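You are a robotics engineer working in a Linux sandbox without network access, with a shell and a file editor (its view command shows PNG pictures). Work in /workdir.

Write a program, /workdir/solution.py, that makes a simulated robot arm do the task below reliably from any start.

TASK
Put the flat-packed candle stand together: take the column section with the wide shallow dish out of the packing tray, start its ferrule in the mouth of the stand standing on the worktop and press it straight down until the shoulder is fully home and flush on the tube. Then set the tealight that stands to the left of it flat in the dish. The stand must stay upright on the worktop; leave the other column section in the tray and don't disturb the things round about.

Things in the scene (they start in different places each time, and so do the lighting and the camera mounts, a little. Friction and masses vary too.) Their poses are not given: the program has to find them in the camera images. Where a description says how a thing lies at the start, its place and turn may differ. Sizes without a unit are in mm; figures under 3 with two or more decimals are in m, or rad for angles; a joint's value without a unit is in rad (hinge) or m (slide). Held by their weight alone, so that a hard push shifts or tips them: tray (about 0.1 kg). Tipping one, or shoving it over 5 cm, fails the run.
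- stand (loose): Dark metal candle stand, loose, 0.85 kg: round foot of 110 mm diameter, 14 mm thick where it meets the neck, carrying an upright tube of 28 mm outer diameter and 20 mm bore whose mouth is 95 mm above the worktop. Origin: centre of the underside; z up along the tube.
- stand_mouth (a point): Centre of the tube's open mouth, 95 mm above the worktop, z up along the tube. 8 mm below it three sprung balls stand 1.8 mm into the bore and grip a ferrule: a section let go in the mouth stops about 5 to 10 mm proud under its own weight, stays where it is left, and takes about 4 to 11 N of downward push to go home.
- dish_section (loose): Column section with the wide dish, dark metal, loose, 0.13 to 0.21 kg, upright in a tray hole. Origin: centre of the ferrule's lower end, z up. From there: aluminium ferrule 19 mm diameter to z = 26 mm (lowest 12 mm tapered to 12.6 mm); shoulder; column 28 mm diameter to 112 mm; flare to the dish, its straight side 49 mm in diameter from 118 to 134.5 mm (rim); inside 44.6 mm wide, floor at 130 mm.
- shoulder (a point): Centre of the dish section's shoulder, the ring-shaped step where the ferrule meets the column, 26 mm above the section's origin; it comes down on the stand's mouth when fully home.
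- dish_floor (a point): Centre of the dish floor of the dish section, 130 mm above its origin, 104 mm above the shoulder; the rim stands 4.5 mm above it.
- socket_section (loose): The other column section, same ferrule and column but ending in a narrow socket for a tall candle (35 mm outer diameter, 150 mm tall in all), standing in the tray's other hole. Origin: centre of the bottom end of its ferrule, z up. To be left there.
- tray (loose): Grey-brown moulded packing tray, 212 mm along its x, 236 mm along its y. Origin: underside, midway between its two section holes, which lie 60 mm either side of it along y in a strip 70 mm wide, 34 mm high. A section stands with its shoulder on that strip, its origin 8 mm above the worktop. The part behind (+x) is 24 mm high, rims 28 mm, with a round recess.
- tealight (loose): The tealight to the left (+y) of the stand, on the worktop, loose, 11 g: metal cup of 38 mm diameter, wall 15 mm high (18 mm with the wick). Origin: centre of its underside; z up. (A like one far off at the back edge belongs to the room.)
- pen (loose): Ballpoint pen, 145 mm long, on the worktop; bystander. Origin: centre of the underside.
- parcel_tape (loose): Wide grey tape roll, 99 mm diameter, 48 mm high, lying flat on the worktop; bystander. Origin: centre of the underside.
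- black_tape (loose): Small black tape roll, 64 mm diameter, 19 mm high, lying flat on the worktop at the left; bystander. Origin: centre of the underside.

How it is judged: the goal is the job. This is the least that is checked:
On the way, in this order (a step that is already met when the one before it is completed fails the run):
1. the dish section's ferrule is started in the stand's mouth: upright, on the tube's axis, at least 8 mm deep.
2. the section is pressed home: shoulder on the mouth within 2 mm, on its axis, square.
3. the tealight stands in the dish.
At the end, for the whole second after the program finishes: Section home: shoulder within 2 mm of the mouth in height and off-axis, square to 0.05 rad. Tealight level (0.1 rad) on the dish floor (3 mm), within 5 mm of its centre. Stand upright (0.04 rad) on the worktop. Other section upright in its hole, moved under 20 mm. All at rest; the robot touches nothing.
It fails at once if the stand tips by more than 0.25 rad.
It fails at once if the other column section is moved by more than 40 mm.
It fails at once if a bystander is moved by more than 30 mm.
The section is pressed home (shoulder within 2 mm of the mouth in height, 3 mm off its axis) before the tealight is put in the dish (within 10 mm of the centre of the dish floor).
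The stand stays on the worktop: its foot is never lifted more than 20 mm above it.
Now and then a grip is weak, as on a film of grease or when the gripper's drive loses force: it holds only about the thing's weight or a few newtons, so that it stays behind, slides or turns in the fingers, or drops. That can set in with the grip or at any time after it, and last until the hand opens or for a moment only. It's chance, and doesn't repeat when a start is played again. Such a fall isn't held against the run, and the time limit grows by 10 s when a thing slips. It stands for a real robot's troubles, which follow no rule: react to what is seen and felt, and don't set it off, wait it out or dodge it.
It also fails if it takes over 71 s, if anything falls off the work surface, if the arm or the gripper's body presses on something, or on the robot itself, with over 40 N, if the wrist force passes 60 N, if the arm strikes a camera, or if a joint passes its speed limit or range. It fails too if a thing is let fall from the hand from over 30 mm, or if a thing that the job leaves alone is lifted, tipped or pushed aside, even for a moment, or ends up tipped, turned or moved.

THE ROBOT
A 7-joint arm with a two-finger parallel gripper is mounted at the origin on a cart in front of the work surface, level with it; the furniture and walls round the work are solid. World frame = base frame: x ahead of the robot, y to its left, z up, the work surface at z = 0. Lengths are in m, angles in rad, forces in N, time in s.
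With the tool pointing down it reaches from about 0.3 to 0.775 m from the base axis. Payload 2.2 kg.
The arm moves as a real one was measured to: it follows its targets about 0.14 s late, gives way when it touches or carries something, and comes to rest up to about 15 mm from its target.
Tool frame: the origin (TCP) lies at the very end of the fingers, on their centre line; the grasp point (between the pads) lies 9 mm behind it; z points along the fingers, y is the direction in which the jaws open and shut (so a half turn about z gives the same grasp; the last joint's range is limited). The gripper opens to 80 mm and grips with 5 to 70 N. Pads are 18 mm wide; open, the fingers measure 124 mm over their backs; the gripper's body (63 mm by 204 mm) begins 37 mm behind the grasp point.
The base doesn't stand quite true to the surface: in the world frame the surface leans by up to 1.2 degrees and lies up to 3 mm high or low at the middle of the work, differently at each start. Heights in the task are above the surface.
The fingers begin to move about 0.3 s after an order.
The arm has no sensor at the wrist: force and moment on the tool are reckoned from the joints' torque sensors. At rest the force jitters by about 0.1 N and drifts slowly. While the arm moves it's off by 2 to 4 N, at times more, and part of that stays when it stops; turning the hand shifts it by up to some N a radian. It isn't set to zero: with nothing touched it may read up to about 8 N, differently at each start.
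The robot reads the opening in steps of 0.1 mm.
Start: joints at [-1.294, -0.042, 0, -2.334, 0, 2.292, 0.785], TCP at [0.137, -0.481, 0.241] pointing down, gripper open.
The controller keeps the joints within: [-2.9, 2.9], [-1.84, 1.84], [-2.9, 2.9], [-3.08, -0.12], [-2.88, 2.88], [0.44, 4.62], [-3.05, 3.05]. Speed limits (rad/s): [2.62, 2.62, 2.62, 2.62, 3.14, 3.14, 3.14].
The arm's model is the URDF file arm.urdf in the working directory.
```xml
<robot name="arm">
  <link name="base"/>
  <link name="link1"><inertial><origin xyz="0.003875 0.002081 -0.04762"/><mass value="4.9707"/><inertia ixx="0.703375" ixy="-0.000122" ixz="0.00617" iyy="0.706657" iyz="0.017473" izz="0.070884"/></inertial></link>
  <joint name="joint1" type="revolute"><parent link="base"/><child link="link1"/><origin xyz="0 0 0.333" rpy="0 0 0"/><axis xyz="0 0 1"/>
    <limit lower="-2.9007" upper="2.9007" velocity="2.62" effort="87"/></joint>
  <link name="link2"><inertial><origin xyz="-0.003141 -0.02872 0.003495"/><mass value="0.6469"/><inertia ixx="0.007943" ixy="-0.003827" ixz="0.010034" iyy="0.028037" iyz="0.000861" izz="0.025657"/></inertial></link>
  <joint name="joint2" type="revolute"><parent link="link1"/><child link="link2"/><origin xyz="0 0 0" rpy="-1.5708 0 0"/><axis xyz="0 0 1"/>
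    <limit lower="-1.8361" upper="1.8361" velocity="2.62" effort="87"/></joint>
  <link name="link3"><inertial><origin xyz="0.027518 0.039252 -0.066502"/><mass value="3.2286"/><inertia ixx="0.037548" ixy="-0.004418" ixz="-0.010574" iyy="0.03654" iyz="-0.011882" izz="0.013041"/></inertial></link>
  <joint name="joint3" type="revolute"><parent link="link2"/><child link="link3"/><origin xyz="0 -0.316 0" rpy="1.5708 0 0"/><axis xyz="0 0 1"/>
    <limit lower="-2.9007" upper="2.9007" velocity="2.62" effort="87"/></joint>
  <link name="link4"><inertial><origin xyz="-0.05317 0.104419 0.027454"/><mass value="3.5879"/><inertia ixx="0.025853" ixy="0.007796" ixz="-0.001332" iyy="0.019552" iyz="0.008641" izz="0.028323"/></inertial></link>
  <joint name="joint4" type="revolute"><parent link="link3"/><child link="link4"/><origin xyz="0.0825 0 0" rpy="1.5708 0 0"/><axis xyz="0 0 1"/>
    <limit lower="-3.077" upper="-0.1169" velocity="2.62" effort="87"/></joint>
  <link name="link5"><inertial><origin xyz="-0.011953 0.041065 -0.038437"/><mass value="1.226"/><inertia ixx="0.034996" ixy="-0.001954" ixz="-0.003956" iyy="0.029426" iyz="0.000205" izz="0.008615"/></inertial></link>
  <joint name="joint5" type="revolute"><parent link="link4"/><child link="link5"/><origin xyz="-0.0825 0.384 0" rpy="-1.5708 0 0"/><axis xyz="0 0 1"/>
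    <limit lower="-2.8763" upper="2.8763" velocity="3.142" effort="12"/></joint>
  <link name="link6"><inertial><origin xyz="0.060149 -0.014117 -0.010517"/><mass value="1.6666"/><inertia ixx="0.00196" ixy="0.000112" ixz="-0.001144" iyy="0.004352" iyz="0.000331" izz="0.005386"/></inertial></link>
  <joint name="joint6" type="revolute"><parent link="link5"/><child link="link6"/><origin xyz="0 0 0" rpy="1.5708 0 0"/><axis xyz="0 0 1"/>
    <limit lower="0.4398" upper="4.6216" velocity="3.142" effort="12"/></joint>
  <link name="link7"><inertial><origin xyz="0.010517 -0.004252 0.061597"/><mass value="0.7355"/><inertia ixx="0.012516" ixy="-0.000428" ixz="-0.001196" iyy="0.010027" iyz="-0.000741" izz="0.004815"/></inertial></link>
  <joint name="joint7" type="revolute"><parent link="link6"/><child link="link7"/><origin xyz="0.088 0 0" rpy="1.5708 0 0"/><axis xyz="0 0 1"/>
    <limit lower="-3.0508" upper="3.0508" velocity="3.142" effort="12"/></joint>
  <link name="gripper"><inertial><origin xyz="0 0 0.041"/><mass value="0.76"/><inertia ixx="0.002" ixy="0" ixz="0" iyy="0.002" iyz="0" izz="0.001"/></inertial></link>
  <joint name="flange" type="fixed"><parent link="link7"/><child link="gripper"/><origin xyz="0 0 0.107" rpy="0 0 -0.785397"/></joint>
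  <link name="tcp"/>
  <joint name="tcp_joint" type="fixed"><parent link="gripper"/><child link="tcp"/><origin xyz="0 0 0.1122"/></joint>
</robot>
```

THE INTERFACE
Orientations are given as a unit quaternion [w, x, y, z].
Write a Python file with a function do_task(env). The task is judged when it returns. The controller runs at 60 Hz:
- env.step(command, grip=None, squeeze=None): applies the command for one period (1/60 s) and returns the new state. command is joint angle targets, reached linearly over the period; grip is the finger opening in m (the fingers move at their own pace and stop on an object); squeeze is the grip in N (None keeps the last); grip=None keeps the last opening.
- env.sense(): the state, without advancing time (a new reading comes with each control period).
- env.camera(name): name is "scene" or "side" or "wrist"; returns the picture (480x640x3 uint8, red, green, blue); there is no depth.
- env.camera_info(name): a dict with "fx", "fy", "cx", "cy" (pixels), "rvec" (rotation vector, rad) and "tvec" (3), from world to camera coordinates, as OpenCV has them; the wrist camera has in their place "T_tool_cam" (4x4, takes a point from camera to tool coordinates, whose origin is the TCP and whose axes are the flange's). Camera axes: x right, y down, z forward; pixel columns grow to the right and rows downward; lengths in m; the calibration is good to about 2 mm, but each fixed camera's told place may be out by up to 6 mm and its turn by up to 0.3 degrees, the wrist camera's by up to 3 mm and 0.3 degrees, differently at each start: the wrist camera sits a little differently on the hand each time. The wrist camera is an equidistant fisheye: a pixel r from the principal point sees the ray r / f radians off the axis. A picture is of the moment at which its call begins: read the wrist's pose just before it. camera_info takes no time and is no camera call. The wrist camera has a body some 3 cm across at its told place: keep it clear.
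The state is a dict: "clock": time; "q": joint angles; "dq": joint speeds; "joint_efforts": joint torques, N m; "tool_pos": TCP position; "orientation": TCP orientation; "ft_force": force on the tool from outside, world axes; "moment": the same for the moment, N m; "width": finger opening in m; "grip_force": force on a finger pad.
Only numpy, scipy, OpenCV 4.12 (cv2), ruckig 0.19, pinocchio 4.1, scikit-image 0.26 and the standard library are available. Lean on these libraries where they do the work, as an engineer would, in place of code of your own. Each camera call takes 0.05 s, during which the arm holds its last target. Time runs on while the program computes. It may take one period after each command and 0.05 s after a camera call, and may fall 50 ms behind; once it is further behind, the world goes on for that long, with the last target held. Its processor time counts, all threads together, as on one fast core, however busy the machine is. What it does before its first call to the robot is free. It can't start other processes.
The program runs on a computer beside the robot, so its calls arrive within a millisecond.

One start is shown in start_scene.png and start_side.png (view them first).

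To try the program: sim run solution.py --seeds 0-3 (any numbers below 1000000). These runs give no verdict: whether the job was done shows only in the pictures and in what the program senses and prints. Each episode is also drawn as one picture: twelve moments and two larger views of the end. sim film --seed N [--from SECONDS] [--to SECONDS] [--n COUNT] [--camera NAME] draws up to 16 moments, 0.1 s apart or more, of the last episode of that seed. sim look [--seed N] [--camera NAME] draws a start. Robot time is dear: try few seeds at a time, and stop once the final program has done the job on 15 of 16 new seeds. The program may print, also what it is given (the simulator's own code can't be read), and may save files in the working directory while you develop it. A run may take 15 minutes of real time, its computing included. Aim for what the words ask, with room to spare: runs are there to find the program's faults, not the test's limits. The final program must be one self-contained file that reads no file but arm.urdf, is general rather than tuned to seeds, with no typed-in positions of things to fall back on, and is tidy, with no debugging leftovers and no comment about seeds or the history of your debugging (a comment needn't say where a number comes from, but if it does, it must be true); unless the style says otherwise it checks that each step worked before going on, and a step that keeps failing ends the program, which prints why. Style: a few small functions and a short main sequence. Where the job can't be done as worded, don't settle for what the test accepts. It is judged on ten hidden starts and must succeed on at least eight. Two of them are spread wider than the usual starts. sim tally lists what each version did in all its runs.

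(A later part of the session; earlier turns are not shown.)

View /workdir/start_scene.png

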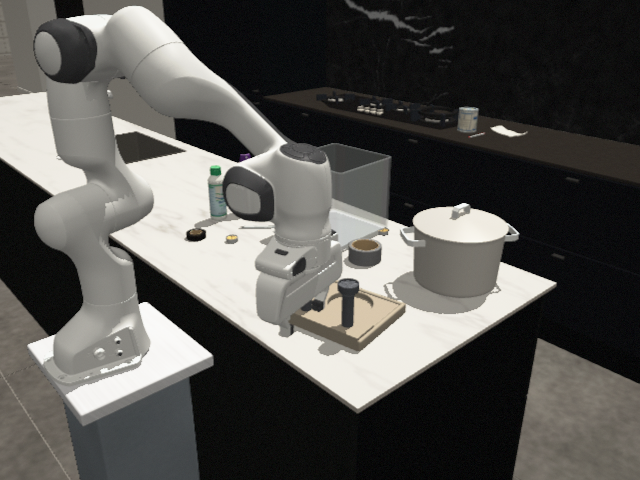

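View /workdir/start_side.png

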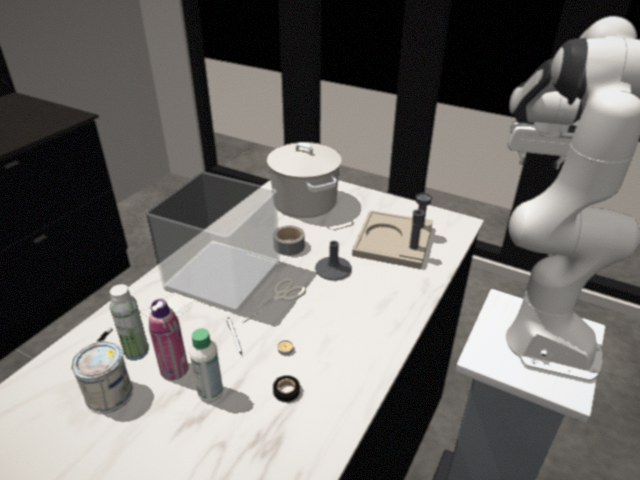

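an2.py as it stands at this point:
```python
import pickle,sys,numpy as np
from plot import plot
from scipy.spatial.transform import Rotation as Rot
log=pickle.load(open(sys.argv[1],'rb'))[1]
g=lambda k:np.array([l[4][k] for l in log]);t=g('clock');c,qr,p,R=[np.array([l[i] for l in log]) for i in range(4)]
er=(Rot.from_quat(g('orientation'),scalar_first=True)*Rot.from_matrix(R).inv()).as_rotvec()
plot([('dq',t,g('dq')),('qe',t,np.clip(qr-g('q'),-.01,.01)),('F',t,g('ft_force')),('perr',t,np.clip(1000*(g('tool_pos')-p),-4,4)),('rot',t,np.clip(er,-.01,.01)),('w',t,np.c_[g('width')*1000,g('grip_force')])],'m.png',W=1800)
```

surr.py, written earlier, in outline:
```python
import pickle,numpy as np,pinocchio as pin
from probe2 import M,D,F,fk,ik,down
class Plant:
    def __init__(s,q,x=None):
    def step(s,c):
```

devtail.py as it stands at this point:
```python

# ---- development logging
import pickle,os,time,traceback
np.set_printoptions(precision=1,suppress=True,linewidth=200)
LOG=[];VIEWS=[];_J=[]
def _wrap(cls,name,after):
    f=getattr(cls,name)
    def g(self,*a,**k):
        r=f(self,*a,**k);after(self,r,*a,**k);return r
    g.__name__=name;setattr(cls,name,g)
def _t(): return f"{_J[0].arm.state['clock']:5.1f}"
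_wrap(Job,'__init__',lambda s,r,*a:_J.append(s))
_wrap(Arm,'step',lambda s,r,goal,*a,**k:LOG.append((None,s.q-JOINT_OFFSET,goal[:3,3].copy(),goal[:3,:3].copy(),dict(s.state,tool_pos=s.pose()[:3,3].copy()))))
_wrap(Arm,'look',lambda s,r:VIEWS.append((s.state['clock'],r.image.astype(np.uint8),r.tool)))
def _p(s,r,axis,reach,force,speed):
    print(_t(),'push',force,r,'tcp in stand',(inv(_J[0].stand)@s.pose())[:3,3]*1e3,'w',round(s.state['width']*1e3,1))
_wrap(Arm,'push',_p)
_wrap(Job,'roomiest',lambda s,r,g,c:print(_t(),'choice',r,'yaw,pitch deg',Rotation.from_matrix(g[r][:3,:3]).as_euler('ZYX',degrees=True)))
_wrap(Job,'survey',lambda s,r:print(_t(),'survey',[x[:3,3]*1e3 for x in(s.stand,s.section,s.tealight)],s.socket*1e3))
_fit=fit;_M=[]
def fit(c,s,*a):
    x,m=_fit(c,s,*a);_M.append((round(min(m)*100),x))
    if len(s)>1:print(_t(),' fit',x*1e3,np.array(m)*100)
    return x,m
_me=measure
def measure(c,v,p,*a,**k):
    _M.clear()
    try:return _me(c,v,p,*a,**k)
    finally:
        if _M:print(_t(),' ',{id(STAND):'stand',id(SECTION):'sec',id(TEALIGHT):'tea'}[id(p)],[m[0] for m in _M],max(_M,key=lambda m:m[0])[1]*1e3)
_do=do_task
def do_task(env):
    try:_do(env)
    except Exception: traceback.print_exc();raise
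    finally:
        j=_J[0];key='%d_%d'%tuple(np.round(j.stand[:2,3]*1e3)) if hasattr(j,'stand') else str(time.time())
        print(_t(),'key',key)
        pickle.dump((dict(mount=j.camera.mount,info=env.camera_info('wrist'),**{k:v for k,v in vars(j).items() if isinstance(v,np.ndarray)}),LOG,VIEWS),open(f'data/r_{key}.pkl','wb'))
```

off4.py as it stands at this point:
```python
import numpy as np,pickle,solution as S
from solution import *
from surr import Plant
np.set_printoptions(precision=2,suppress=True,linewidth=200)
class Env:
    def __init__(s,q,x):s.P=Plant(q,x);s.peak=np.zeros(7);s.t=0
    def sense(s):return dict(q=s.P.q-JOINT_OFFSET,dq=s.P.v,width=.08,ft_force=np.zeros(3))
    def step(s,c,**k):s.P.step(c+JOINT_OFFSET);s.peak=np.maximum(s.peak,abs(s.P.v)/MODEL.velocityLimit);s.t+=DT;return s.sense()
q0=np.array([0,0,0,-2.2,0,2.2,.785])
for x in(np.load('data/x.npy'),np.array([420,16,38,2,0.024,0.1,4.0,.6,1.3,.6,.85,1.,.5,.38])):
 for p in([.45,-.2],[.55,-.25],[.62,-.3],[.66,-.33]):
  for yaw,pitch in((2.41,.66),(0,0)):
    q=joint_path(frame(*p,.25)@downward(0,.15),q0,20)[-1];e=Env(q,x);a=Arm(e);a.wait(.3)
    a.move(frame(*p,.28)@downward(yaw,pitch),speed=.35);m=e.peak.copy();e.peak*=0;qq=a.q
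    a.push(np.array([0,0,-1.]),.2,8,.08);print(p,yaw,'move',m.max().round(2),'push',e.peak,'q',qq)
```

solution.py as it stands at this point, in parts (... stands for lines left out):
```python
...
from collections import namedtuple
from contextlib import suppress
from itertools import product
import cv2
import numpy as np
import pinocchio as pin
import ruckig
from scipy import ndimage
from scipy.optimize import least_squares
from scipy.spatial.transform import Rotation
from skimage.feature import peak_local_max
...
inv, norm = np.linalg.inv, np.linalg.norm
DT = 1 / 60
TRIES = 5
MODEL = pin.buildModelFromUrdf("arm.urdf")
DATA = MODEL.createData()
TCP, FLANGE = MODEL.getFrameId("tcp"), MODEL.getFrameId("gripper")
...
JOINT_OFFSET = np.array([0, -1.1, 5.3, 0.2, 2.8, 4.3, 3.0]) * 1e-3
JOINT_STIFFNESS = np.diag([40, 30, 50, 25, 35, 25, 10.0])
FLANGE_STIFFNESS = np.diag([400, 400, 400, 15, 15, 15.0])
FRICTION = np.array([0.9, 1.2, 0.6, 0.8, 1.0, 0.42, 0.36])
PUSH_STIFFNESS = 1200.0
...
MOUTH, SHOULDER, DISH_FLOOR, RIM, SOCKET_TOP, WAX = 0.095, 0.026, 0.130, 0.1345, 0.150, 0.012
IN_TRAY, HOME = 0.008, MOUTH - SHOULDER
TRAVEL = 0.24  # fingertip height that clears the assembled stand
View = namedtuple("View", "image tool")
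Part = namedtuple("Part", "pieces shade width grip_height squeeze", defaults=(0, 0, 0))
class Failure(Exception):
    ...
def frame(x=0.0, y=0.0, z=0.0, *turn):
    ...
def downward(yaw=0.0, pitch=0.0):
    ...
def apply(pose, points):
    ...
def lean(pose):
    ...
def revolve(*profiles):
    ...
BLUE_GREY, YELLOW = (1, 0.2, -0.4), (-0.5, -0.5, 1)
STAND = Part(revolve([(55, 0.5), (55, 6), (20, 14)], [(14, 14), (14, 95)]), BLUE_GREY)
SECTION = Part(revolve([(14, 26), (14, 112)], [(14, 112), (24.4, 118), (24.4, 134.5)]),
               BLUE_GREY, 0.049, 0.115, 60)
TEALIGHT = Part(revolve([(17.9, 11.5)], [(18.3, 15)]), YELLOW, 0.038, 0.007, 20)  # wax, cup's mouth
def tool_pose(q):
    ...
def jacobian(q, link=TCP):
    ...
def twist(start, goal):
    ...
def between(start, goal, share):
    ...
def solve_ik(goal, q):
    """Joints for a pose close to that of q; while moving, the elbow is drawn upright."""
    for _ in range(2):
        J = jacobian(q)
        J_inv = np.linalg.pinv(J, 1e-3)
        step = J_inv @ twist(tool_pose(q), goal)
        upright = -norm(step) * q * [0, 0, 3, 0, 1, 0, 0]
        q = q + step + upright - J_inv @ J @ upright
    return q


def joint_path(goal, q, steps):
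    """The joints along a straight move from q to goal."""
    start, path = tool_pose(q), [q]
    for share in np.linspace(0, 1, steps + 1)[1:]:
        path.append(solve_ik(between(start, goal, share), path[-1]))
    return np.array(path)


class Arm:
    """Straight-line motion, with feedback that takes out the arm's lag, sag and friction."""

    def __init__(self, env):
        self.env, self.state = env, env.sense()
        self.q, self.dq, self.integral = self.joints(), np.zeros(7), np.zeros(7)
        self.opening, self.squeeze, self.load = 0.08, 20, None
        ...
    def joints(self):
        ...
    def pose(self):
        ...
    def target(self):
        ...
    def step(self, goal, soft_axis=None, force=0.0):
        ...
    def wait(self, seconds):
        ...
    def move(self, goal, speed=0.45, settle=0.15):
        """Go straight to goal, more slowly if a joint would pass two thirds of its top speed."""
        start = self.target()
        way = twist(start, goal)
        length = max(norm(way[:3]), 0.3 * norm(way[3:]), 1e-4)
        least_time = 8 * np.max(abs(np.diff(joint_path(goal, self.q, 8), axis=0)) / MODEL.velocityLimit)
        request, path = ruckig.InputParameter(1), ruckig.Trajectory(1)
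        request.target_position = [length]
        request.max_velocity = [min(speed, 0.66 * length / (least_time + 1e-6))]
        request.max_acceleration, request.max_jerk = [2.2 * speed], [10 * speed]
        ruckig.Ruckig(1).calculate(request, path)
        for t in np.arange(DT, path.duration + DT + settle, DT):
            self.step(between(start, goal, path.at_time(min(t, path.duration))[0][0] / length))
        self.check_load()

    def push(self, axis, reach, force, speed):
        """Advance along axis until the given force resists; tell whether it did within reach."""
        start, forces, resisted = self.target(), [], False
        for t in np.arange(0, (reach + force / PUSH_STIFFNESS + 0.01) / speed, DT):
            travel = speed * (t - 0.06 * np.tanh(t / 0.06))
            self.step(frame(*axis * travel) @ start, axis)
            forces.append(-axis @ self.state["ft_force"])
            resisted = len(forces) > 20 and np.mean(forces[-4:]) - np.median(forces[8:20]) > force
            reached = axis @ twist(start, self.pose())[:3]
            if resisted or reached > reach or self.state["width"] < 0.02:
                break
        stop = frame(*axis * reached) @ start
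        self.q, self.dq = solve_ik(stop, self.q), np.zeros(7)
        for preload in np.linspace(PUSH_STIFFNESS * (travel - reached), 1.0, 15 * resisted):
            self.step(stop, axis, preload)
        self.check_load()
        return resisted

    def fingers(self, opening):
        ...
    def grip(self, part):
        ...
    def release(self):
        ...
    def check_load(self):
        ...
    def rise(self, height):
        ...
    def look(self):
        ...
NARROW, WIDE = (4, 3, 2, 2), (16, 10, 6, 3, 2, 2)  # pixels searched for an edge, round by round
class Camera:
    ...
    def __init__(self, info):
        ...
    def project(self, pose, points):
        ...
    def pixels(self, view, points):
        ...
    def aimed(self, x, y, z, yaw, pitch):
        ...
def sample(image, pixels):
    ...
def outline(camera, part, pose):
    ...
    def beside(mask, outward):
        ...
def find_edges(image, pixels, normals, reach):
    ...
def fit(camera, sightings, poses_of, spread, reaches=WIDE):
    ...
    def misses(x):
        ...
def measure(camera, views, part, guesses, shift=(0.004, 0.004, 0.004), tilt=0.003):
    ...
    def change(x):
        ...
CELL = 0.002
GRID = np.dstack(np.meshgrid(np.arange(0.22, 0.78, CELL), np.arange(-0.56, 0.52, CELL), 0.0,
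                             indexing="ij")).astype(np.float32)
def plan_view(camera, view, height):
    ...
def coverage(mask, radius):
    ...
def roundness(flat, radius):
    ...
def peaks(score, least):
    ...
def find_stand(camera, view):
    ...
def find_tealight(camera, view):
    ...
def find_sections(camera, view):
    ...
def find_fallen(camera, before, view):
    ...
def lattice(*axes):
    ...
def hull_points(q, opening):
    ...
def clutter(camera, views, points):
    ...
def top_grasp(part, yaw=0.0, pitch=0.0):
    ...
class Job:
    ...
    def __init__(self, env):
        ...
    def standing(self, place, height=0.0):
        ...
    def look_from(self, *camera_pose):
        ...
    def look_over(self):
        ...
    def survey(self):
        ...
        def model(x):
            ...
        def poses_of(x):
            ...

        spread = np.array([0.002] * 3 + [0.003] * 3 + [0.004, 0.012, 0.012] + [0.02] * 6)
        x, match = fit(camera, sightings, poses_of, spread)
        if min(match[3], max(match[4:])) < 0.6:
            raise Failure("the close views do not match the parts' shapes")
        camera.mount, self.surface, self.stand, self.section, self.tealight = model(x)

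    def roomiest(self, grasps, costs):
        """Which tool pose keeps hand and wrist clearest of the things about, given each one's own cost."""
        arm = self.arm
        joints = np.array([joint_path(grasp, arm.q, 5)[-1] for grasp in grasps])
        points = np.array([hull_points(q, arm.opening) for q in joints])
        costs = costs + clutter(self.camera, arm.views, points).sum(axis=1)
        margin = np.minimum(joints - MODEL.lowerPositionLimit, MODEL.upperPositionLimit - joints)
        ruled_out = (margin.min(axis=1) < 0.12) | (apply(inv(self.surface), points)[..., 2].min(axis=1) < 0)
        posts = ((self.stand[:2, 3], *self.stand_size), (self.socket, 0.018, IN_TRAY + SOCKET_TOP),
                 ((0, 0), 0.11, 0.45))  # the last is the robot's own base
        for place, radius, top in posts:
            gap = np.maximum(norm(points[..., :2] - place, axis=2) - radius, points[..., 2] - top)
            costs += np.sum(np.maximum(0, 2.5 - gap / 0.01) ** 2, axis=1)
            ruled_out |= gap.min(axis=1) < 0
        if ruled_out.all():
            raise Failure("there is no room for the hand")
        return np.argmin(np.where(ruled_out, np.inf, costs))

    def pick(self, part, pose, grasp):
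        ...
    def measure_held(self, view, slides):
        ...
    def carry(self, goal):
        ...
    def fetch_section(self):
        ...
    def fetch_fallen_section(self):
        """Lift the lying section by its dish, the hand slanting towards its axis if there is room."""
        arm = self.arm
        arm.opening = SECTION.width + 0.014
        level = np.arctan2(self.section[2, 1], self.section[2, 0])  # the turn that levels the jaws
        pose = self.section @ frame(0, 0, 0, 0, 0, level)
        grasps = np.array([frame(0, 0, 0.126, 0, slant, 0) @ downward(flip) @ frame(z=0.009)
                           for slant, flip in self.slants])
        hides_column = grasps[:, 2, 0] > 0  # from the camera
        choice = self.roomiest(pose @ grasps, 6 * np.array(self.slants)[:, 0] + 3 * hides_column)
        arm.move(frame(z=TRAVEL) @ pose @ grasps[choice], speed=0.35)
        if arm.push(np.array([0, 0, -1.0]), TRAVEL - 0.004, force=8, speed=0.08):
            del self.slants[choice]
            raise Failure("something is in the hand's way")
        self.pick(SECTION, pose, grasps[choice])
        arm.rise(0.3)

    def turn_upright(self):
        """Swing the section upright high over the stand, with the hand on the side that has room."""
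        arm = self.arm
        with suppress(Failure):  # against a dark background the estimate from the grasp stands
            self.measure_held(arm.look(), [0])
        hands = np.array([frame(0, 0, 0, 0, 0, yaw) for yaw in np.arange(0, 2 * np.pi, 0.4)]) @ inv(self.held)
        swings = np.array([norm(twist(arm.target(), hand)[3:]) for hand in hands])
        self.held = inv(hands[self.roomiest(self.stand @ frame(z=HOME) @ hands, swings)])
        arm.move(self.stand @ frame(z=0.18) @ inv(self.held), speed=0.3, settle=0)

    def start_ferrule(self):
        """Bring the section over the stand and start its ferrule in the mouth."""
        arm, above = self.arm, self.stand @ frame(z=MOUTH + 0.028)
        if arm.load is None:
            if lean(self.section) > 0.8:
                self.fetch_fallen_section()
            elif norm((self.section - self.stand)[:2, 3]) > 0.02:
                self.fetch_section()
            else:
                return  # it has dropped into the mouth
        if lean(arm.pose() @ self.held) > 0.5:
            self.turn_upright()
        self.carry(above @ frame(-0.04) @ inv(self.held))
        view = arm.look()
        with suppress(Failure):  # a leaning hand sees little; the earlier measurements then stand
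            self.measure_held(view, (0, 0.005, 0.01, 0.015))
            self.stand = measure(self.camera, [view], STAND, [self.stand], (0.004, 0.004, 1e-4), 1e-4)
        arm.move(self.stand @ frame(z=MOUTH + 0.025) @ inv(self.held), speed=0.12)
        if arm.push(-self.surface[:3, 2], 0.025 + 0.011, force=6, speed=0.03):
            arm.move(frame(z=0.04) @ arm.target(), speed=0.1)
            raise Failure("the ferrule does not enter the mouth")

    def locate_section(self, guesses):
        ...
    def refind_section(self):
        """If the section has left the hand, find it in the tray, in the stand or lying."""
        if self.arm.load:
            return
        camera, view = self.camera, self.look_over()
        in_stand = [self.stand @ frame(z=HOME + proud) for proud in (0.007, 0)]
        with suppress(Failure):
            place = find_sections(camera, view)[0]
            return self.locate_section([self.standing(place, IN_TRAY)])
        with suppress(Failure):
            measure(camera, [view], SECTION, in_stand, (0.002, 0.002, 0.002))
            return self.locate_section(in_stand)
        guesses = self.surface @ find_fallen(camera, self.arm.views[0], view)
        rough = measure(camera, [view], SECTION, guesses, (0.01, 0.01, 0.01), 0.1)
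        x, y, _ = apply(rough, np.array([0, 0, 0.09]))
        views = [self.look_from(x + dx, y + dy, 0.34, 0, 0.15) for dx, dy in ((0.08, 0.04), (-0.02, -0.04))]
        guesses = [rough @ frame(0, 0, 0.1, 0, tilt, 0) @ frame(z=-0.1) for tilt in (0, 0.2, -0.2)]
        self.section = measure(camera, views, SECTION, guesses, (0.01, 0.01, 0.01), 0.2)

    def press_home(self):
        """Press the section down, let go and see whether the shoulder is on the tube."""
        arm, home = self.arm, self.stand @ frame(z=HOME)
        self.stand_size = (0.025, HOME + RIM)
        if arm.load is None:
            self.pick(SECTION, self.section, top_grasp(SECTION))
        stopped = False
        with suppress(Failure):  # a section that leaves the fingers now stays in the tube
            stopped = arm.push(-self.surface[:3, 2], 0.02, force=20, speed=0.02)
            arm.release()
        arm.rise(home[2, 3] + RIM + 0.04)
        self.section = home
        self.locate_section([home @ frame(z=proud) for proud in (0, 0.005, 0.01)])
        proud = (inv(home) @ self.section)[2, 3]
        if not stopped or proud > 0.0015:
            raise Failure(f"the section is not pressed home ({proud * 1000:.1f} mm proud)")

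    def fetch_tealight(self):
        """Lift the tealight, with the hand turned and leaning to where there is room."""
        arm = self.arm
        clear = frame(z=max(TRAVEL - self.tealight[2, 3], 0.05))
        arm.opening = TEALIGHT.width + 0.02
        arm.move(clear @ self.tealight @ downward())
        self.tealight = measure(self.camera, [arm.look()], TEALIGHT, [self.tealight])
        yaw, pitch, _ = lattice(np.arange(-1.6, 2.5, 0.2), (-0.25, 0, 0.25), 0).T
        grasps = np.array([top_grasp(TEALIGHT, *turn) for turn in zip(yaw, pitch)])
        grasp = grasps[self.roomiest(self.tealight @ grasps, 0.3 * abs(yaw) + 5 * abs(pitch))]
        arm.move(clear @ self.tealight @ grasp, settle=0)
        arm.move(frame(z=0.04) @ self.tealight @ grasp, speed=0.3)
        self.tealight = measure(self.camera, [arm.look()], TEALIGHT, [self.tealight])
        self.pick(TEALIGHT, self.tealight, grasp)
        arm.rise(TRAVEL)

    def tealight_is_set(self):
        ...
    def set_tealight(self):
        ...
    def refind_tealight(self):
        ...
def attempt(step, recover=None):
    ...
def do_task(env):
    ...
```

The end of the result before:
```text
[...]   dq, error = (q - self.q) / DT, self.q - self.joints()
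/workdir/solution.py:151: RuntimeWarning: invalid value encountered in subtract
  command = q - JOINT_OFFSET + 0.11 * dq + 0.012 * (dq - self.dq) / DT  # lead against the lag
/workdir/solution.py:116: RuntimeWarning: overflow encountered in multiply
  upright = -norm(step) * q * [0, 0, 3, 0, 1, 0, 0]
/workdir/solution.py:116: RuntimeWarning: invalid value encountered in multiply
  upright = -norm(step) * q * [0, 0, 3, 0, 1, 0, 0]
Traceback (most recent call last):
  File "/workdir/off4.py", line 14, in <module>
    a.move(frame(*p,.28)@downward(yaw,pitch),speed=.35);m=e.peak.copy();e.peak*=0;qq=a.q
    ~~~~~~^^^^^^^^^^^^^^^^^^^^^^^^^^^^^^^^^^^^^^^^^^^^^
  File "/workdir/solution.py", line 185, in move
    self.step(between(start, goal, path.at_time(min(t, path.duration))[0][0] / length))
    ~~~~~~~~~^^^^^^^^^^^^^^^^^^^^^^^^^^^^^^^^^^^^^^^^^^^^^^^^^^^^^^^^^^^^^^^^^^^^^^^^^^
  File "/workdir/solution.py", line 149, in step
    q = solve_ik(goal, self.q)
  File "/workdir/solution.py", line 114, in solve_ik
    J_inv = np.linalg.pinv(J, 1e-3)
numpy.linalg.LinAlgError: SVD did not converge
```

```bash
cd /workdir; python3 - <<'E'
s=open('solution.py').read()
def rep(a,b):
    global s
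    assert s.count(a)==1,a
    s=s.replace(a,b)
def between(a,b,new):
    global s
    i=s.index(a);j=s.index(b,i);s=s[:i]+new+s[j:]
rep('''        upright = -norm(step)''','''        step /= max(1.0, 2 * norm(step))
        upright = -norm(step)''')
rep('''class Arm:''','''def reaches_goal(path, goal, margin):
    """Whether a joint path ends at goal, clear of the joint limits and of a stretched elbow."""
    slack = np.minimum(path - MODEL.lowerPositionLimit, MODEL.upperPositionLimit - path).min()
    slack = min(slack, -0.6 - path[:, 3].max())
    return slack > margin and norm(twist(tool_pose(path[-1]), goal)) < 0.01


class Arm:''')
rep('''        least_time = 8 * np.max(abs(np.diff(joint_path(goal, self.q, 8), axis=0)) / MODEL.velocityLimit)
''','''        joints = joint_path(goal, self.q, 10)
        if not reaches_goal(joints, goal, 0.02):
            raise Failure("a pose is out of the arm's reach")
        least_time = 10 * np.max(abs(np.diff(joints, axis=0)) / MODEL.velocityLimit)
''')
between("    def roomiest","        posts =",'''    def roomiest(self, grasps, costs, approach):
        """Which tool pose, come down to from approach above it, has most room for its own cost."""
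        points, ruled_out = [], []
        for grasp in grasps:
            over = joint_path(frame(z=approach) @ grasp, self.arm.q, 6)
            path = np.vstack([over, joint_path(grasp, over[-1], 3)])
            points.append(hull_points(path[-1], self.arm.opening))
            ruled_out.append(not reaches_goal(path, grasp, 0.12))
        points = np.array(points)
        costs = costs + clutter(self.camera, self.arm.views, points).sum(axis=1)
        ruled_out = np.array(ruled_out) | (apply(inv(self.surface), points)[..., 2].min(axis=1) < 0)
''')
rep("+ 3 * hides_column)","+ 3 * hides_column, TRAVEL)")
rep("        arm.rise(0.3)\n","        arm.move(frame(z=TRAVEL) @ arm.target(), speed=0.35)\n")
rep("frame(z=HOME) @ hands, swings)])","frame(z=HOME) @ hands, swings, 0.1)])")
rep("self.stand @ frame(z=0.18) @","self.stand @ frame(z=HOME + 0.1) @")
rep("        clear = frame(z=max(TRAVEL - self.tealight[2, 3], 0.05))\n","        clear = max(TRAVEL - self.tealight[2, 3], 0.05)\n")
rep("arm.move(clear @ self.tealight @ downward())","arm.move(frame(z=clear) @ self.tealight @ downward())")
rep("arm.move(clear @ self.tealight @ grasp","arm.move(frame(z=clear) @ self.tealight @ grasp")
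rep("+ 5 * abs(pitch))]","+ 5 * abs(pitch), clear)]")
open('solution.py','w').write(s)
E
awk 'length>110' solution.py; cat > off5.py <<'E'
# reachability of the normal sequence over a far wider spread of layouts than any seen
import numpy as np,pickle,glob
from solution import *
d=pickle.load(open('data/r_536_26.pkl','rb'))[0];c=Camera(d['info']);rng=np.random.default_rng(0);bad=0
for n in range(400):
    st=rng.uniform((.35,-.18),(.7,.22));di=rng.uniform((.31,-.5),(.6,-.05));te=rng.uniform((.32,.08),(.66,.47))
    if max(map(norm,(st,di,te)))>.76:continue
    q=np.array([-1.294,-.042,0,-2.334,0,2.292,.785]);D=downward()
    seq=[c.aimed(.41,-.02,.58,0,.35),c.aimed(*st+(.02,.04),.33,1,.05),c.aimed(*di+(0,.01),.34,.9,.35),c.aimed(*di+(.074,-.008),.28,0,0),frame(*di,.123)@D,frame(*di,.241)@D,frame(*st-(.04,0),.238)@D,frame(*st,.184)@D,frame(*st,.24)@D,frame(*te,.24)@D,frame(*te,.007)@D,frame(*te,.24)@D,frame(*st,.23)@D]
    for i,g in enumerate(seq):
        p=joint_path(g,q,10)
        if not reaches_goal(p,g,.02):print(i,st.round(2),di.round(2),te.round(2),p[-1].round(2));bad+=1;break
        q=p[-1]
print('bad',bad)
E
python3 off5.py | tail -25; sed -i 's/^    a.move(frame(\*p,.28)\(.*\)speed=.35);m/    try:a.move(frame(*p,.28)\1speed=.35)\n    except Failure as f:print(p,yaw,f);continue\n    m/' off4.py; python3 off4.py | head -8
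```

```text
bad 0
[0.45, -0.2] 2.41 move 0.48 push [0.02 0.06 0.01 0.08 0.   0.11 0.01] q [-0.53  0.3   0.05 -1.75  0.14  1.41 -2.13]
[0.45, -0.2] 0 move 0.22 push [0.04 0.08 0.04 0.06 0.01 0.13 0.01] q [-0.33 -0.12 -0.08 -2.31 -0.01  2.19  0.38]
[0.55, -0.25] 2.41 move 0.44 push [0.03 0.05 0.05 0.09 0.01 0.11 0.01] q [-0.55  0.72  0.1  -1.09  0.11  1.17 -2.07]
[0.55, -0.25] 0 move 0.22 push [0.03 0.06 0.04 0.05 0.01 0.11 0.  ] q [-0.36  0.2  -0.07 -1.91  0.02  2.11  0.35]
[0.62, -0.3] 2.41 a pose is out of the arm's reach
[0.62, -0.3] 0 move 0.23 push [0.02 0.06 0.03 0.06 0.   0.09 0.  ] q [-0.41  0.47 -0.05 -1.52  0.02  1.98  0.32]
[0.66, -0.33] 2.41 a pose is out of the arm's reach
[0.66, -0.33] 0 move 0.25 push [0.01 0.05 0.01 0.07 0.   0.1  0.  ] q [-0.44  0.66 -0.03 -1.21  0.02  1.87  0.31]
```

```bash
cd /workdir; cat solution.py devtail.py droptail.py > drop.py; echo "[(SECTION,1.7,2.4,'drop')]" > drop.txt; sim run drop.py --seeds 33 | grep -v -e printed -e ' fit ' -e ' tea '; sim run solution.py --seeds 2000-2007 | grep -v -e drawn -e printed
```

```text
seed 33: ran (29.47 s, 1.07 s of it while the program computed)
  peaks (forces smoothed over 0.04 s; joint_speed as a share of its limit): {'wrist_N': 3.28, 'joint_speed': 0.65}
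      7.1 survey [array([491.1, 115.7,   1.9]), array([ 538.1, -146.2,   10.2]), array([501.1, 263. ,   1.2])] [ 528. -268.]
      9.5 FAULT drop 11.7
     12.1 DROPPED at [453.5 115.4 240.2]
     12.2   sec [6, 3, 5, 7, 11, 11, 7, 8] [  2.5  -1.5  -1.3  56.1 -32.8]
    start_ferrule: the part slipped out of the fingers
     15.8   sec [9, 11, 9, 13] [ 0.   3.1  0.8  0.6 -0. ]
     15.8   sec [100] [ -1.2   1.9  -2.7 -27.8  35.8]
    start_ferrule: a pose is out of the arm's reach
     19.3   sec [13, 15, 13, 13] [ 0.9  2.9  0.9  0.6 -0.1]
     19.3   sec [100] [ -1.4   1.9  -3.  -26.7  29.1]
    start_ferrule: a pose is out of the arm's reach
     22.8   sec [13, 13, 13, 13] [ 0.7  1.6  0.5  0.3 -0.1]
     22.8   sec [100] [ -0.7   1.9  -2.7 -29.4  26.5]
    start_ferrule: a pose is out of the arm's reach
     26.3   sec [13, 13, 13, 13] [ 0.9  1.4  0.5  0.3 -0.2]
     26.3   sec [100] [ -1.2   1.9  -2.9 -29.6  25. ]
    start_ferrule: a pose is out of the arm's reach
    Giving up: start_ferrule failed 5 times
     28.0 key 491_116
seed 33 drawn, picture: /workdir/pics/film_92_33.png
1 run
seed 2000: ran (32.39 s, 0.81 s of it while the program computed)
  peaks (forces smoothed over 0.04 s; joint_speed as a share of its limit): {'wrist_N': 20.83, 'joint_speed': 0.66}
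    Done: the section is home and the tealight stands in the dish.
seed 2001: ran (34.23 s, 1.01 s of it while the program computed)
  peaks (forces smoothed over 0.04 s; joint_speed as a share of its limit): {'wrist_N': 20.72, 'joint_speed': 0.64}
    Done: the section is home and the tealight stands in the dish.
seed 2002: ran (32.13 s, 0.78 s of it while the program computed)
  peaks (forces smoothed over 0.04 s; joint_speed as a share of its limit): {'wrist_N': 19.18, 'joint_speed': 0.66}
    Done: the section is home and the tealight stands in the dish.
seed 2003: ran (34.16 s, 1.31 s of it while the program computed)
  peaks (forces smoothed over 0.04 s; joint_speed as a share of its limit): {'wrist_N': 20.39, 'joint_speed': 0.65}
    Done: the section is home and the tealight stands in the dish.
seed 2004: ran (35.0 s, 1.1 s of it while the program computed)
  peaks (forces smoothed over 0.04 s; joint_speed as a share of its limit): {'wrist_N': 19.23, 'joint_speed': 0.64}
    Done: the section is home and the tealight stands in the dish.
seed 2005: ran (32.62 s, 0.34 s of it while the program computed)
  peaks (forces smoothed over 0.04 s; joint_speed as a share of its limit): {'wrist_N': 20.63, 'joint_speed': 0.66}
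    Done: the section is home and the tealight stands in the dish.
seed 2006: ran (33.07 s, 0.59 s of it while the program computed)
  peaks (forces smoothed over 0.04 s; joint_speed as a share of its limit): {'wrist_N': 20.27, 'joint_speed': 0.65}
    Done: the section is home and the tealight stands in the dish.
seed 2007: ran (33.09 s, 0.76 s of it while the program computed)
  peaks (forces smoothed over 0.04 s; joint_speed as a share of its limit): {'wrist_N': 20.41, 'joint_speed': 0.65}
    Done: the section is home and the tealight stands in the dish.
8 run
```

```bash
cd /workdir; python3 - <<'E'
s=open('solution.py').read()
a='''        views = [self.look_from(x + dx, y + dy, 0.34, 0, 0.15) for dx, dy in ((0.08, 0.04), (-0.02, -0.04))]
'''
assert a in s
s=s.replace(a,'''        x = np.clip(x, 0.37, 0.68)  # keeps both viewpoints within reach
        views = [self.look_from(x + dx, y + dy, 0.34, 0, 0.15) for dx, dy in ((0.07, 0.05), (0, -0.05))]
''')
open('solution.py','w').write(s)
E
python3 - <<'E'
import pickle
from solution import *
np.set_printoptions(precision=2,suppress=True)
d,log,V=pickle.load(open('data/r_491_116.pkl','rb'));c=Camera(d['info']);c.mount=d['mount'];V=[View(v[1].astype(np.float32),v[2]) for v in V]
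i=next(i for i in range(4,len(V)) if V[i].tool[2,3]>.4)
r=measure(c,[V[i]],SECTION,d['surface']@find_fallen(c,V[0],V[i]),(.01,)*3,.1);print(apply(r,np.array([[0,0,0],[0,0,.126]])))
q0=joint_path(c.aimed(.41,-.02,.58,0,.35),np.array([-1.294,-.042,0,-2.334,0,2.292,.785]),10)[-1]
for x in(.37,.5,.68):
  for y in(-.4,-.2,0,.2,.35):
    q=q0;ok=[]
    for dx,dy in((.07,.05),(0,-.05)):
        g=c.aimed(x+dx,y+dy,.34,0,.15);p=joint_path(g,q,10);q=p[-1];ok.append(bool(reaches_goal(p,g,.02)))
    print(x,y,ok,end='; ')
E
echo; cat solution.py devtail.py droptail.py > drop.py; sim run drop.py --seeds 18 | grep -v -e printed -e ' fit ' -e ' tea '; sim run drop.py --seeds 20 | grep -v -e printed -e ' fit ' -e ' tea '
```

```text
[[0.43 0.1  0.02]
 [0.31 0.13 0.03]]
0.37 -0.4 [True, True]; 0.37 -0.2 [True, True]; 0.37 0 [True, True]; 0.37 0.2 [True, True]; 0.37 0.35 [True, True]; 0.5 -0.4 [True, True]; 0.5 -0.2 [True, True]; 0.5 0 [True, True]; 0.5 0.2 [True, True]; 0.5 0.35 [True, True]; 0.68 -0.4 [True, True]; 0.68 -0.2 [True, True]; 0.68 0 [True, True]; 0.68 0.2 [True, True]; 0.68 0.35 [True, True]; 
seed 18: stopped at 18.44 s: the program stopped with an error, or used up its computing time (18.44 s, 0.53 s of it while the program computed)
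  peaks (forces smoothed over 0.04 s; joint_speed as a share of its limit): {'wrist_N': 2.99, 'joint_speed': 0.66}
    Traceback (most recent call last):
      File "/workdir/drop.py", line 788, in do_task
        try:_do(env)
            ~~~^^^^^
      File "/workdir/drop.py", line 750, in do_task
        attempt(job.start_ferrule, job.refind_section)
        ~~~~~~~^^^^^^^^^^^^^^^^^^^^^^^^^^^^^^^^^^^^^^^
      File "/workdir/drop.py", line 740, in attempt
        return step()
      File "/workdir/drop.py", line 623, in start_ferrule
        self.fetch_fallen_section()
        ~~~~~~~~~~~~~~~~~~~~~~~~~^^
      File "/workdir/drop.py", line 600, in fetch_fallen_section
        choice = self.roomiest(pose @ grasps, 6 * np.array(self.slants)[:, 0] + 3 * hides_column, TRAVEL)
      File "/workdir/drop.py", line 764, in g
        r=f(self,*a,**k);after(self,r,*a,**k);return r
                         ~~~~~^^^^^^^^^^^^^^^
    TypeError: <lambda>() takes 4 positional arguments but 5 were given
    Traceback (most recent call last):
      File "/workdir/drop.py", line 788, in do_task
        try:_do(env)
            ~~~^^^^^
      File "/workdir/drop.py", line 750, in do_task
        attempt(job.start_ferrule, job.refind_section)
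        ~~~~~~~^^^^^^^^^^^^^^^^^^^^^^^^^^^^^^^^^^^^^^^
      File "/workdir/drop.py", line 740, in attempt
        return step()
      File "/workdir/drop.py", line 623, in start_ferrule
        self.fetch_fallen_section()
        ~~~~~~~~~~~~~~~~~~~~~~~~~^^
      File "/workdir/drop.py", line 600, in fetch_fallen_section
        choice = self.roomiest(pose @ grasps, 6 * np.array(self.slants)[:, 0] + 3 * hides_column, TRAVEL)
      File "/workdir/drop.py", line 764, in g
        r=f(self,*a,**k);after(self,r,*a,**k);return r
                         ~~~~~^^^^^^^^^^^^^^^
    TypeError: <lambda>() takes 4 positional arguments but 5 were given
      7.0 survey [array([559.1, -19.7,   1.9]), array([ 434.4, -230.1,    7.2]), array([399.6, 166.2,  -0. ])] [ 452. -348.]
      9.4 FAULT drop 11.6
     12.0   sec [97] [-0.9 -0.1 -2.2  0.2 -4.7]
     12.0   stand [99] [ 0. -0. -0. -0.  0.]
     12.0 DROPPED at [516.8 -20.7 239. ]
    start_ferrule: the part slipped out of the fingers
     15.5   sec [4, 2, 4, 2] [ 1.9  0.2  0.5  0.  -0.4]
     15.5   sec [98] [-0.9 -5.7  4.3 97.7 25.7]
     18.3   sec [90] [  2.1  -0.1   0.2   0.1 -18.6]
     18.3 key 559_-20
seed 18 drawn, picture: /workdir/pics/film_101_18.png
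1 run
seed 20: stopped at 19.02 s: the program stopped with an error, or used up its computing time (19.02 s, 0.62 s of it while the program computed)
  peaks (forces smoothed over 0.04 s; joint_speed as a share of its limit): {'wrist_N': 2.63, 'joint_speed': 0.65}
    Traceback (most recent call last):
      File "/workdir/drop.py", line 788, in do_task
        try:_do(env)
            ~~~^^^^^
      File "/workdir/drop.py", line 750, in do_task
        attempt(job.start_ferrule, job.refind_section)
        ~~~~~~~^^^^^^^^^^^^^^^^^^^^^^^^^^^^^^^^^^^^^^^
      File "/workdir/drop.py", line 740, in attempt
        return step()
      File "/workdir/drop.py", line 623, in start_ferrule
        self.fetch_fallen_section()
        ~~~~~~~~~~~~~~~~~~~~~~~~~^^
      File "/workdir/drop.py", line 600, in fetch_fallen_section
        choice = self.roomiest(pose @ grasps, 6 * np.array(self.slants)[:, 0] + 3 * hides_column, TRAVEL)
      File "/workdir/drop.py", line 764, in g
        r=f(self,*a,**k);after(self,r,*a,**k);return r
                         ~~~~~^^^^^^^^^^^^^^^
    TypeError: <lambda>() takes 4 positional arguments but 5 were given
    Traceback (most recent call last):
      File "/workdir/drop.py", line 788, in do_task
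        try:_do(env)
            ~~~^^^^^
      File "/workdir/drop.py", line 750, in do_task
        attempt(job.start_ferrule, job.refind_section)
        ~~~~~~~^^^^^^^^^^^^^^^^^^^^^^^^^^^^^^^^^^^^^^^
      File "/workdir/drop.py", line 740, in attempt
        return step()
      File "/workdir/drop.py", line 623, in start_ferrule
        self.fetch_fallen_section()
        ~~~~~~~~~~~~~~~~~~~~~~~~~^^
      File "/workdir/drop.py", line 600, in fetch_fallen_section
        choice = self.roomiest(pose @ grasps, 6 * np.array(self.slants)[:, 0] + 3 * hides_column, TRAVEL)
      File "/workdir/drop.py", line 764, in g
        r=f(self,*a,**k);after(self,r,*a,**k);return r
                         ~~~~~^^^^^^^^^^^^^^^
    TypeError: <lambda>() takes 4 positional arguments but 5 were given
      7.2 survey [array([615.5, -31.9,   3.7]), array([ 415.2, -326.2,   12.6]), array([514.9, 154.4,   0.2])] [ 400. -206.]
      9.6 FAULT drop 11.9
     12.3 DROPPED at [574.2 -28.9 240.6]
     12.4   sec [4, 4, 5, 4, 5, 6, 7, 8] [  2.3  -1.9  -3.3   3.5 -36.8]
    start_ferrule: the part slipped out of the fingers
     16.1   sec [15, 10, 15, 13] [ 0.4 -0.8  0.2  0.1 -0.1]
     16.1   sec [98] [ -3.7   1.8  -1.2   7.  -46.3]
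     18.9   sec [93] [ 4.4  0.1 -0.8 -2.7 52.6]
     18.9 key 616_-32
seed 20 drawn, picture: /workdir/pics/film_102_20.png
1 run
```

```bash
cd /workdir; sed -i 's/lambda s,r,g,c:/lambda s,r,g,*c:/' devtail.py; cat solution.py devtail.py droptail.py > drop.py; for s in 18 20; do sim run drop.py --seeds $s | grep -v -e printed -e ' fit ' -e ' tea ' -e drawn; done
```

```text
seed 18: stopped at 22.71 s: the arm or the gripper's body pressed on something with over 40 N (arm wrist2 on pot_c10) (22.71 s, 0.47 s of it while the program computed)
  peaks (forces smoothed over 0.04 s; joint_speed as a share of its limit): {'wrist_N': 2.99, 'joint_speed': 0.66}
      7.0 survey [array([559.1, -19.7,   1.9]), array([ 434.4, -230.1,    7.2]), array([399.6, 166.2,  -0.1])] [ 452. -348.]
      9.3 FAULT drop 11.1
     11.5 DROPPED at [509.7 -34.  238.3]
    start_ferrule: the part slipped out of the fingers
     14.2   sec [4, 2, 4, 0] [ 2.   0.1  0.5  0.  -0.4]
     14.2   sec [20, 39, 25, 30, 20, 76, 22, 49] [ -1.9  -0.8 -19.9  82.4  47.7]
     17.2   sec [79, 78] [-1.   0.3 -1.8 -9.  80.3]
     17.2 choice 0 yaw,pitch deg [130.1 -56.5 180. ]
     22.7 key 559_-20
1 run
seed 20: ran (49.9 s, 0.97 s of it while the program computed)
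  peaks (forces smoothed over 0.04 s; joint_speed as a share of its limit): {'wrist_N': 8.64, 'joint_speed': 0.98}
      7.3 survey [array([615.5, -31.9,   3.6]), array([ 415.2, -326.2,   12.6]), array([514.8, 154.5,   0.2])] [ 400. -206.]
      9.6 FAULT drop 11.9
     12.2 DROPPED at [574.3 -28.8 240.5]
     12.4   sec [1, 3, 4, 3, 5, 3, 5, 7] [  2.2  -1.6  -2.1  -0.1 -36.3]
    start_ferrule: the part slipped out of the fingers
     16.0   sec [19, 12, 19, 12] [ 0.4 -0.9  0.2  0.1 -0.2]
     16.0   sec [100] [ -4.    1.6  -1.   15.5 -37.9]
     18.8   sec [92] [ 4.7  0.1 -0.8 -2.1 46. ]
     18.8 choice 4 yaw,pitch deg [ -2.3 -27.6 180. ]
     23.1 push 8 False tcp in stand [-194.2    6.9   20. ] w 63.0
     25.7   sec [80, 80] [-0.  -0.1  0.4  3.2 20.3]
     25.7 choice 3 yaw,pitch deg [ 67.1  56.5 178. ]
     29.4   sec [56, 39, 37, 35, 56, 56, 38, 35] [-0.4 -0.4 -0.6  5.7 -3.1]
     32.2 push 6 True tcp in stand [ -2.2  -6.1 208.7] w 48.2
    start_ferrule: the ferrule does not enter the mouth
     34.3   sec [56, 39, 36, 35, 56, 55, 37, 34] [-0.  -0.1  0.   2.  -0.9]
     37.2 push 6 True tcp in stand [ -2.2  -6.2 208.9] w 48.2
    start_ferrule: the ferrule does not enter the mouth
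     39.3   sec [55, 38, 36, 34, 55, 55, 38, 34] [-0.  -0.  -0.   0.5 -0.3]
     42.2 push 6 True tcp in stand [ -2.1  -6.1 209. ] w 48.2
    start_ferrule: the ferrule does not enter the mouth
     44.3   sec [55, 38, 37, 34, 55, 55, 35, 34] [ 0.  -0.   0.1  0.6  0.1]
     47.2 push 6 True tcp in stand [ -2.1  -6.2 209.1] w 48.2
    start_ferrule: the ferrule does not enter the mouth
    Giving up: start_ferrule failed 5 times
     48.5 key 616_-32
1 run
```

```bash
cd /workdir; python3 an2.py data/r_616_-32.pkl
```

View /workdir/m.png

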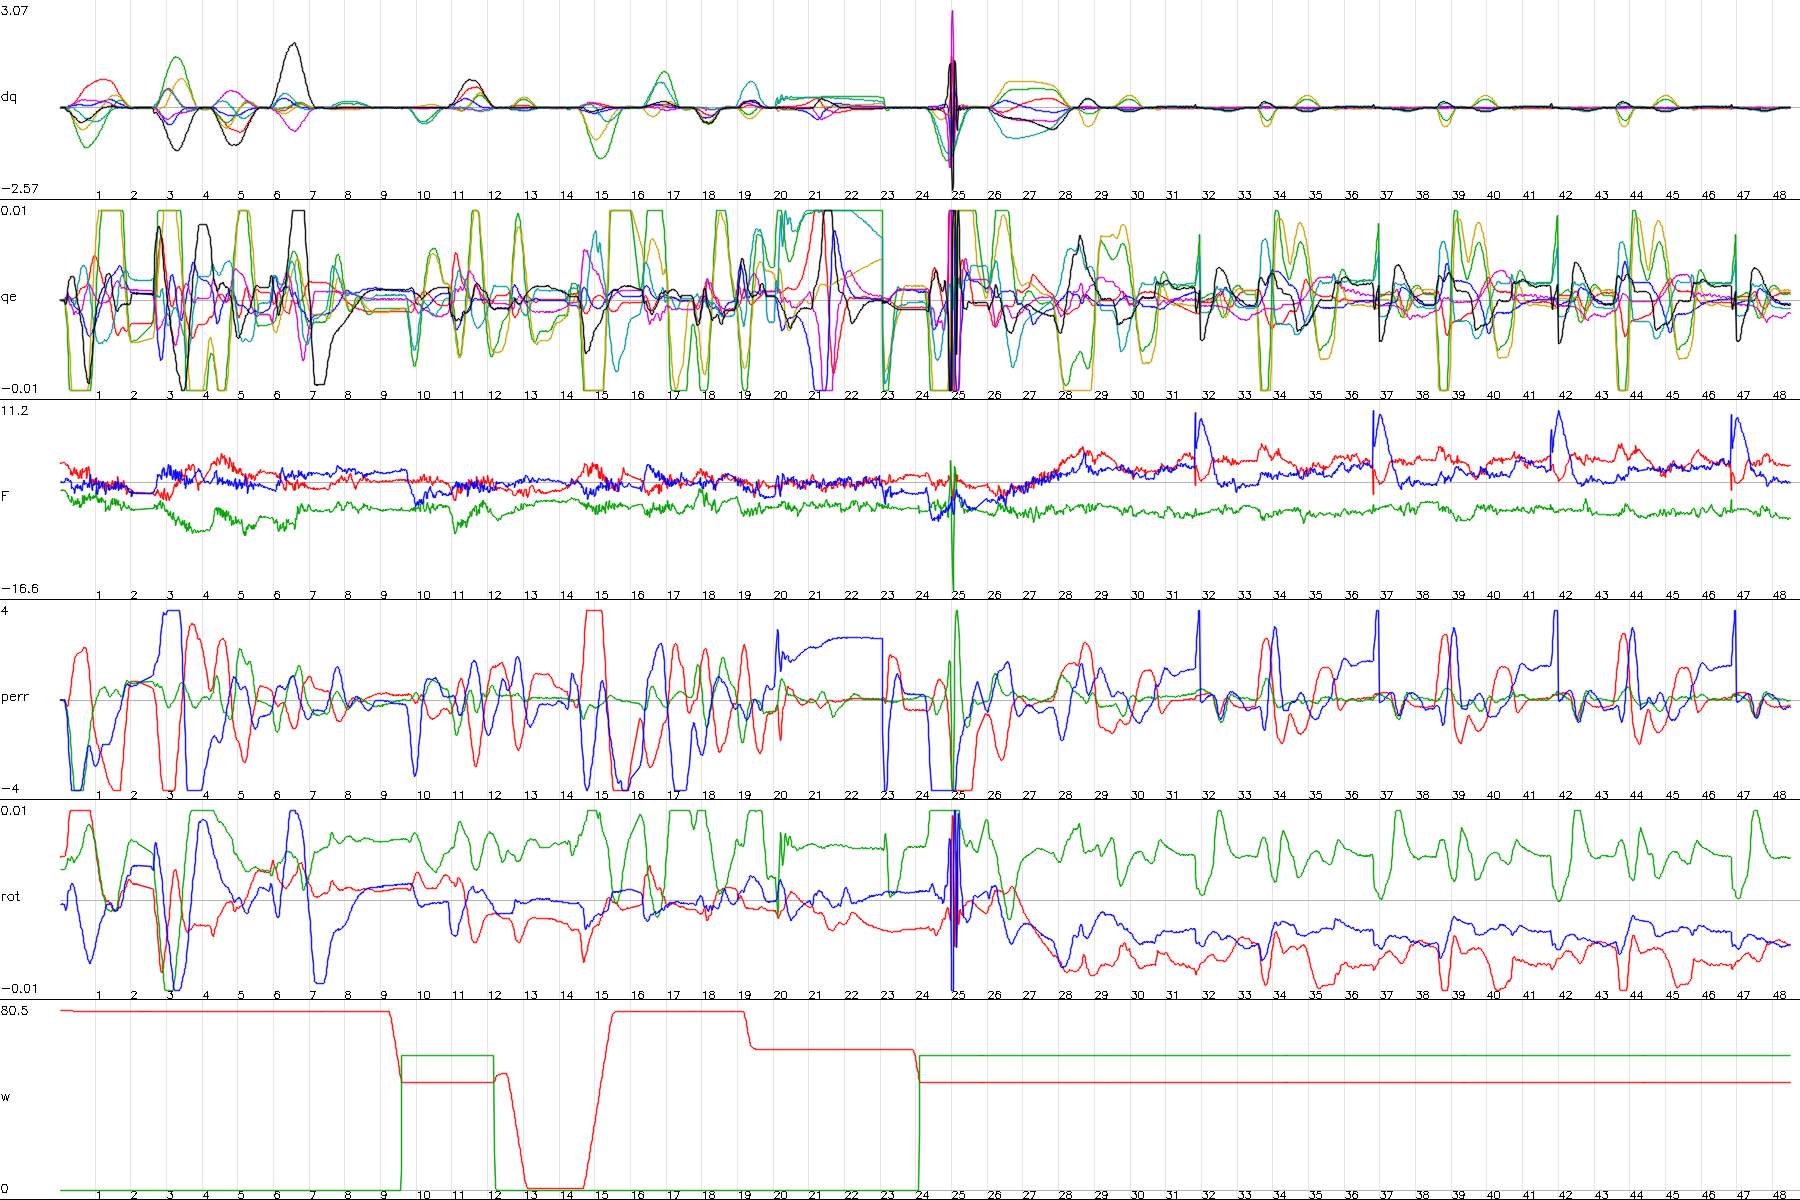

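```bash
cd /workdir; cat > off6.py <<'E'
import numpy as np,sys,importlib
S=importlib.import_module(sys.argv[1]);globals().update(vars(S))
from surr import Plant
np.set_printoptions(precision=2,suppress=True,linewidth=200)
class Env:
    def __init__(s,q,x):s.P=Plant(q,x);s.peak=0
    def sense(s):return dict(q=s.P.q-JOINT_OFFSET,dq=s.P.v,width=.08,ft_force=np.zeros(3))
    def step(s,c,**k):s.P.step(c+JOINT_OFFSET);s.peak=max(s.peak,max(abs(s.P.v)/MODEL.velocityLimit));return s.sense()
q0=np.array([0,0,0,-2.2,0,2.2,.785]);x=np.load('data/x.npy')
for pitch in(0,.25,.48):
  o=[]
  for r in(.35,.38,.42,.46,.5):
    for yaw in(0,.1,.4):
      G=frame(r,0,.01)@frame(0,0,0,.02,0,0)@downward(yaw,pitch)
      q=joint_path(frame(z=.24)@G,q0,20)[-1];e=Env(q,x);a=Arm(e);a.wait(.2)
      try:a.move(frame(z=.04)@G,speed=.3);a.move(G,speed=.07);err=norm(twist(a.target(),G));a.move(frame(z=.24)@G);o.append(f'{e.peak:.2f}/{err*1e3:.1f}')
      except Failure:o.append('-')
  print(pitch,*o)
E
cp solution.py old.py; python3 - <<'E'
s=open('solution.py').read()
def rep(a,b):
    global s
    assert s.count(a)==1,a
    s=s.replace(a,b)
rep("J_inv = np.linalg.pinv(J, 1e-3)","J_inv = J.T @ inv(J @ J.T + 0.04 ** 2 * np.eye(6))  # damped against singular postures")
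rep('''        """Advance along axis until the given force resists; tell whether it did within reach."""''','''        """Advance along axis until force, or a hard push from the side, resists; tell if it did."""''')
rep('''            forces.append(-axis @ self.state["ft_force"])
            resisted = len(forces) > 20 and np.mean(forces[-4:]) - np.median(forces[8:20]) > force
''','''            forces.append(self.state["ft_force"])
            if len(forces) > 20:
                felt = np.mean(forces[-4:], axis=0) - np.median(forces[8:20], axis=0)
                resisted = bool(-axis @ felt > force or norm(np.cross(axis, felt)) > 10)
''')
rep('''        if arm.push(-self.surface[:3, 2], 0.025 + 0.011, force=6, speed=0.03):
''','''        arm.push(-self.surface[:3, 2], 0.025 + 0.011, force=6, speed=0.03)
        depth = MOUTH - (inv(self.stand) @ arm.pose() @ self.held)[2, 3]
        if depth < 0.004:
''')
rep("0.02, force=20","0.026, force=20")
open('solution.py','w').write(s)
E
export OMP_NUM_THREADS=1; python3 off6.py old & python3 off6.py solution > o6.txt; python3 off5.py | tail -5; wait; echo; cat o6.txt
```

```text
0 0.60/0.0 0.60/0.0 0.60/0.0 0.54/0.0 0.54/0.0 0.54/0.0 0.48/0.0 0.48/0.0 0.48/0.0 0.43/0.0 0.43/0.0 0.43/0.0 0.39/0.0 0.39/0.0 0.39/0.0
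0.25 8.76/0.0 - 0.70/0.0 2.29/0.0 0.71/0.0 0.72/0.0 1.12/0.0 1.02/0.0 0.72/0.0 0.52/0.0 0.52/0.0 0.52/0.0 0.46/0.0 0.46/0.0 0.46/0.0
0.48 - - - - - 0.77/0.0 2.42/0.0 7.04/0.0 0.83/0.0 - 1.22/0.0 0.66/0.0 5.26/0.0 0.70/0.0 0.67/0.0
bad 0

0 0.60/0.0 0.60/0.0 0.60/0.0 0.54/0.0 0.54/0.0 0.54/0.0 0.48/0.0 0.48/0.0 0.48/0.0 0.43/0.0 0.43/0.0 0.43/0.0 0.39/0.0 0.39/0.0 0.39/0.0
0.25 8.92/0.0 - - - - - 1.14/0.0 1.30/0.0 0.72/0.0 0.52/0.0 0.52/0.0 0.52/0.0 0.46/0.0 0.46/0.0 0.46/0.0
0.48 - - - - - - 3.08/0.0 8.51/0.0 0.95/0.0 8.49/0.0 - 0.66/0.0 8.43/0.0 - 0.68/0.0
```

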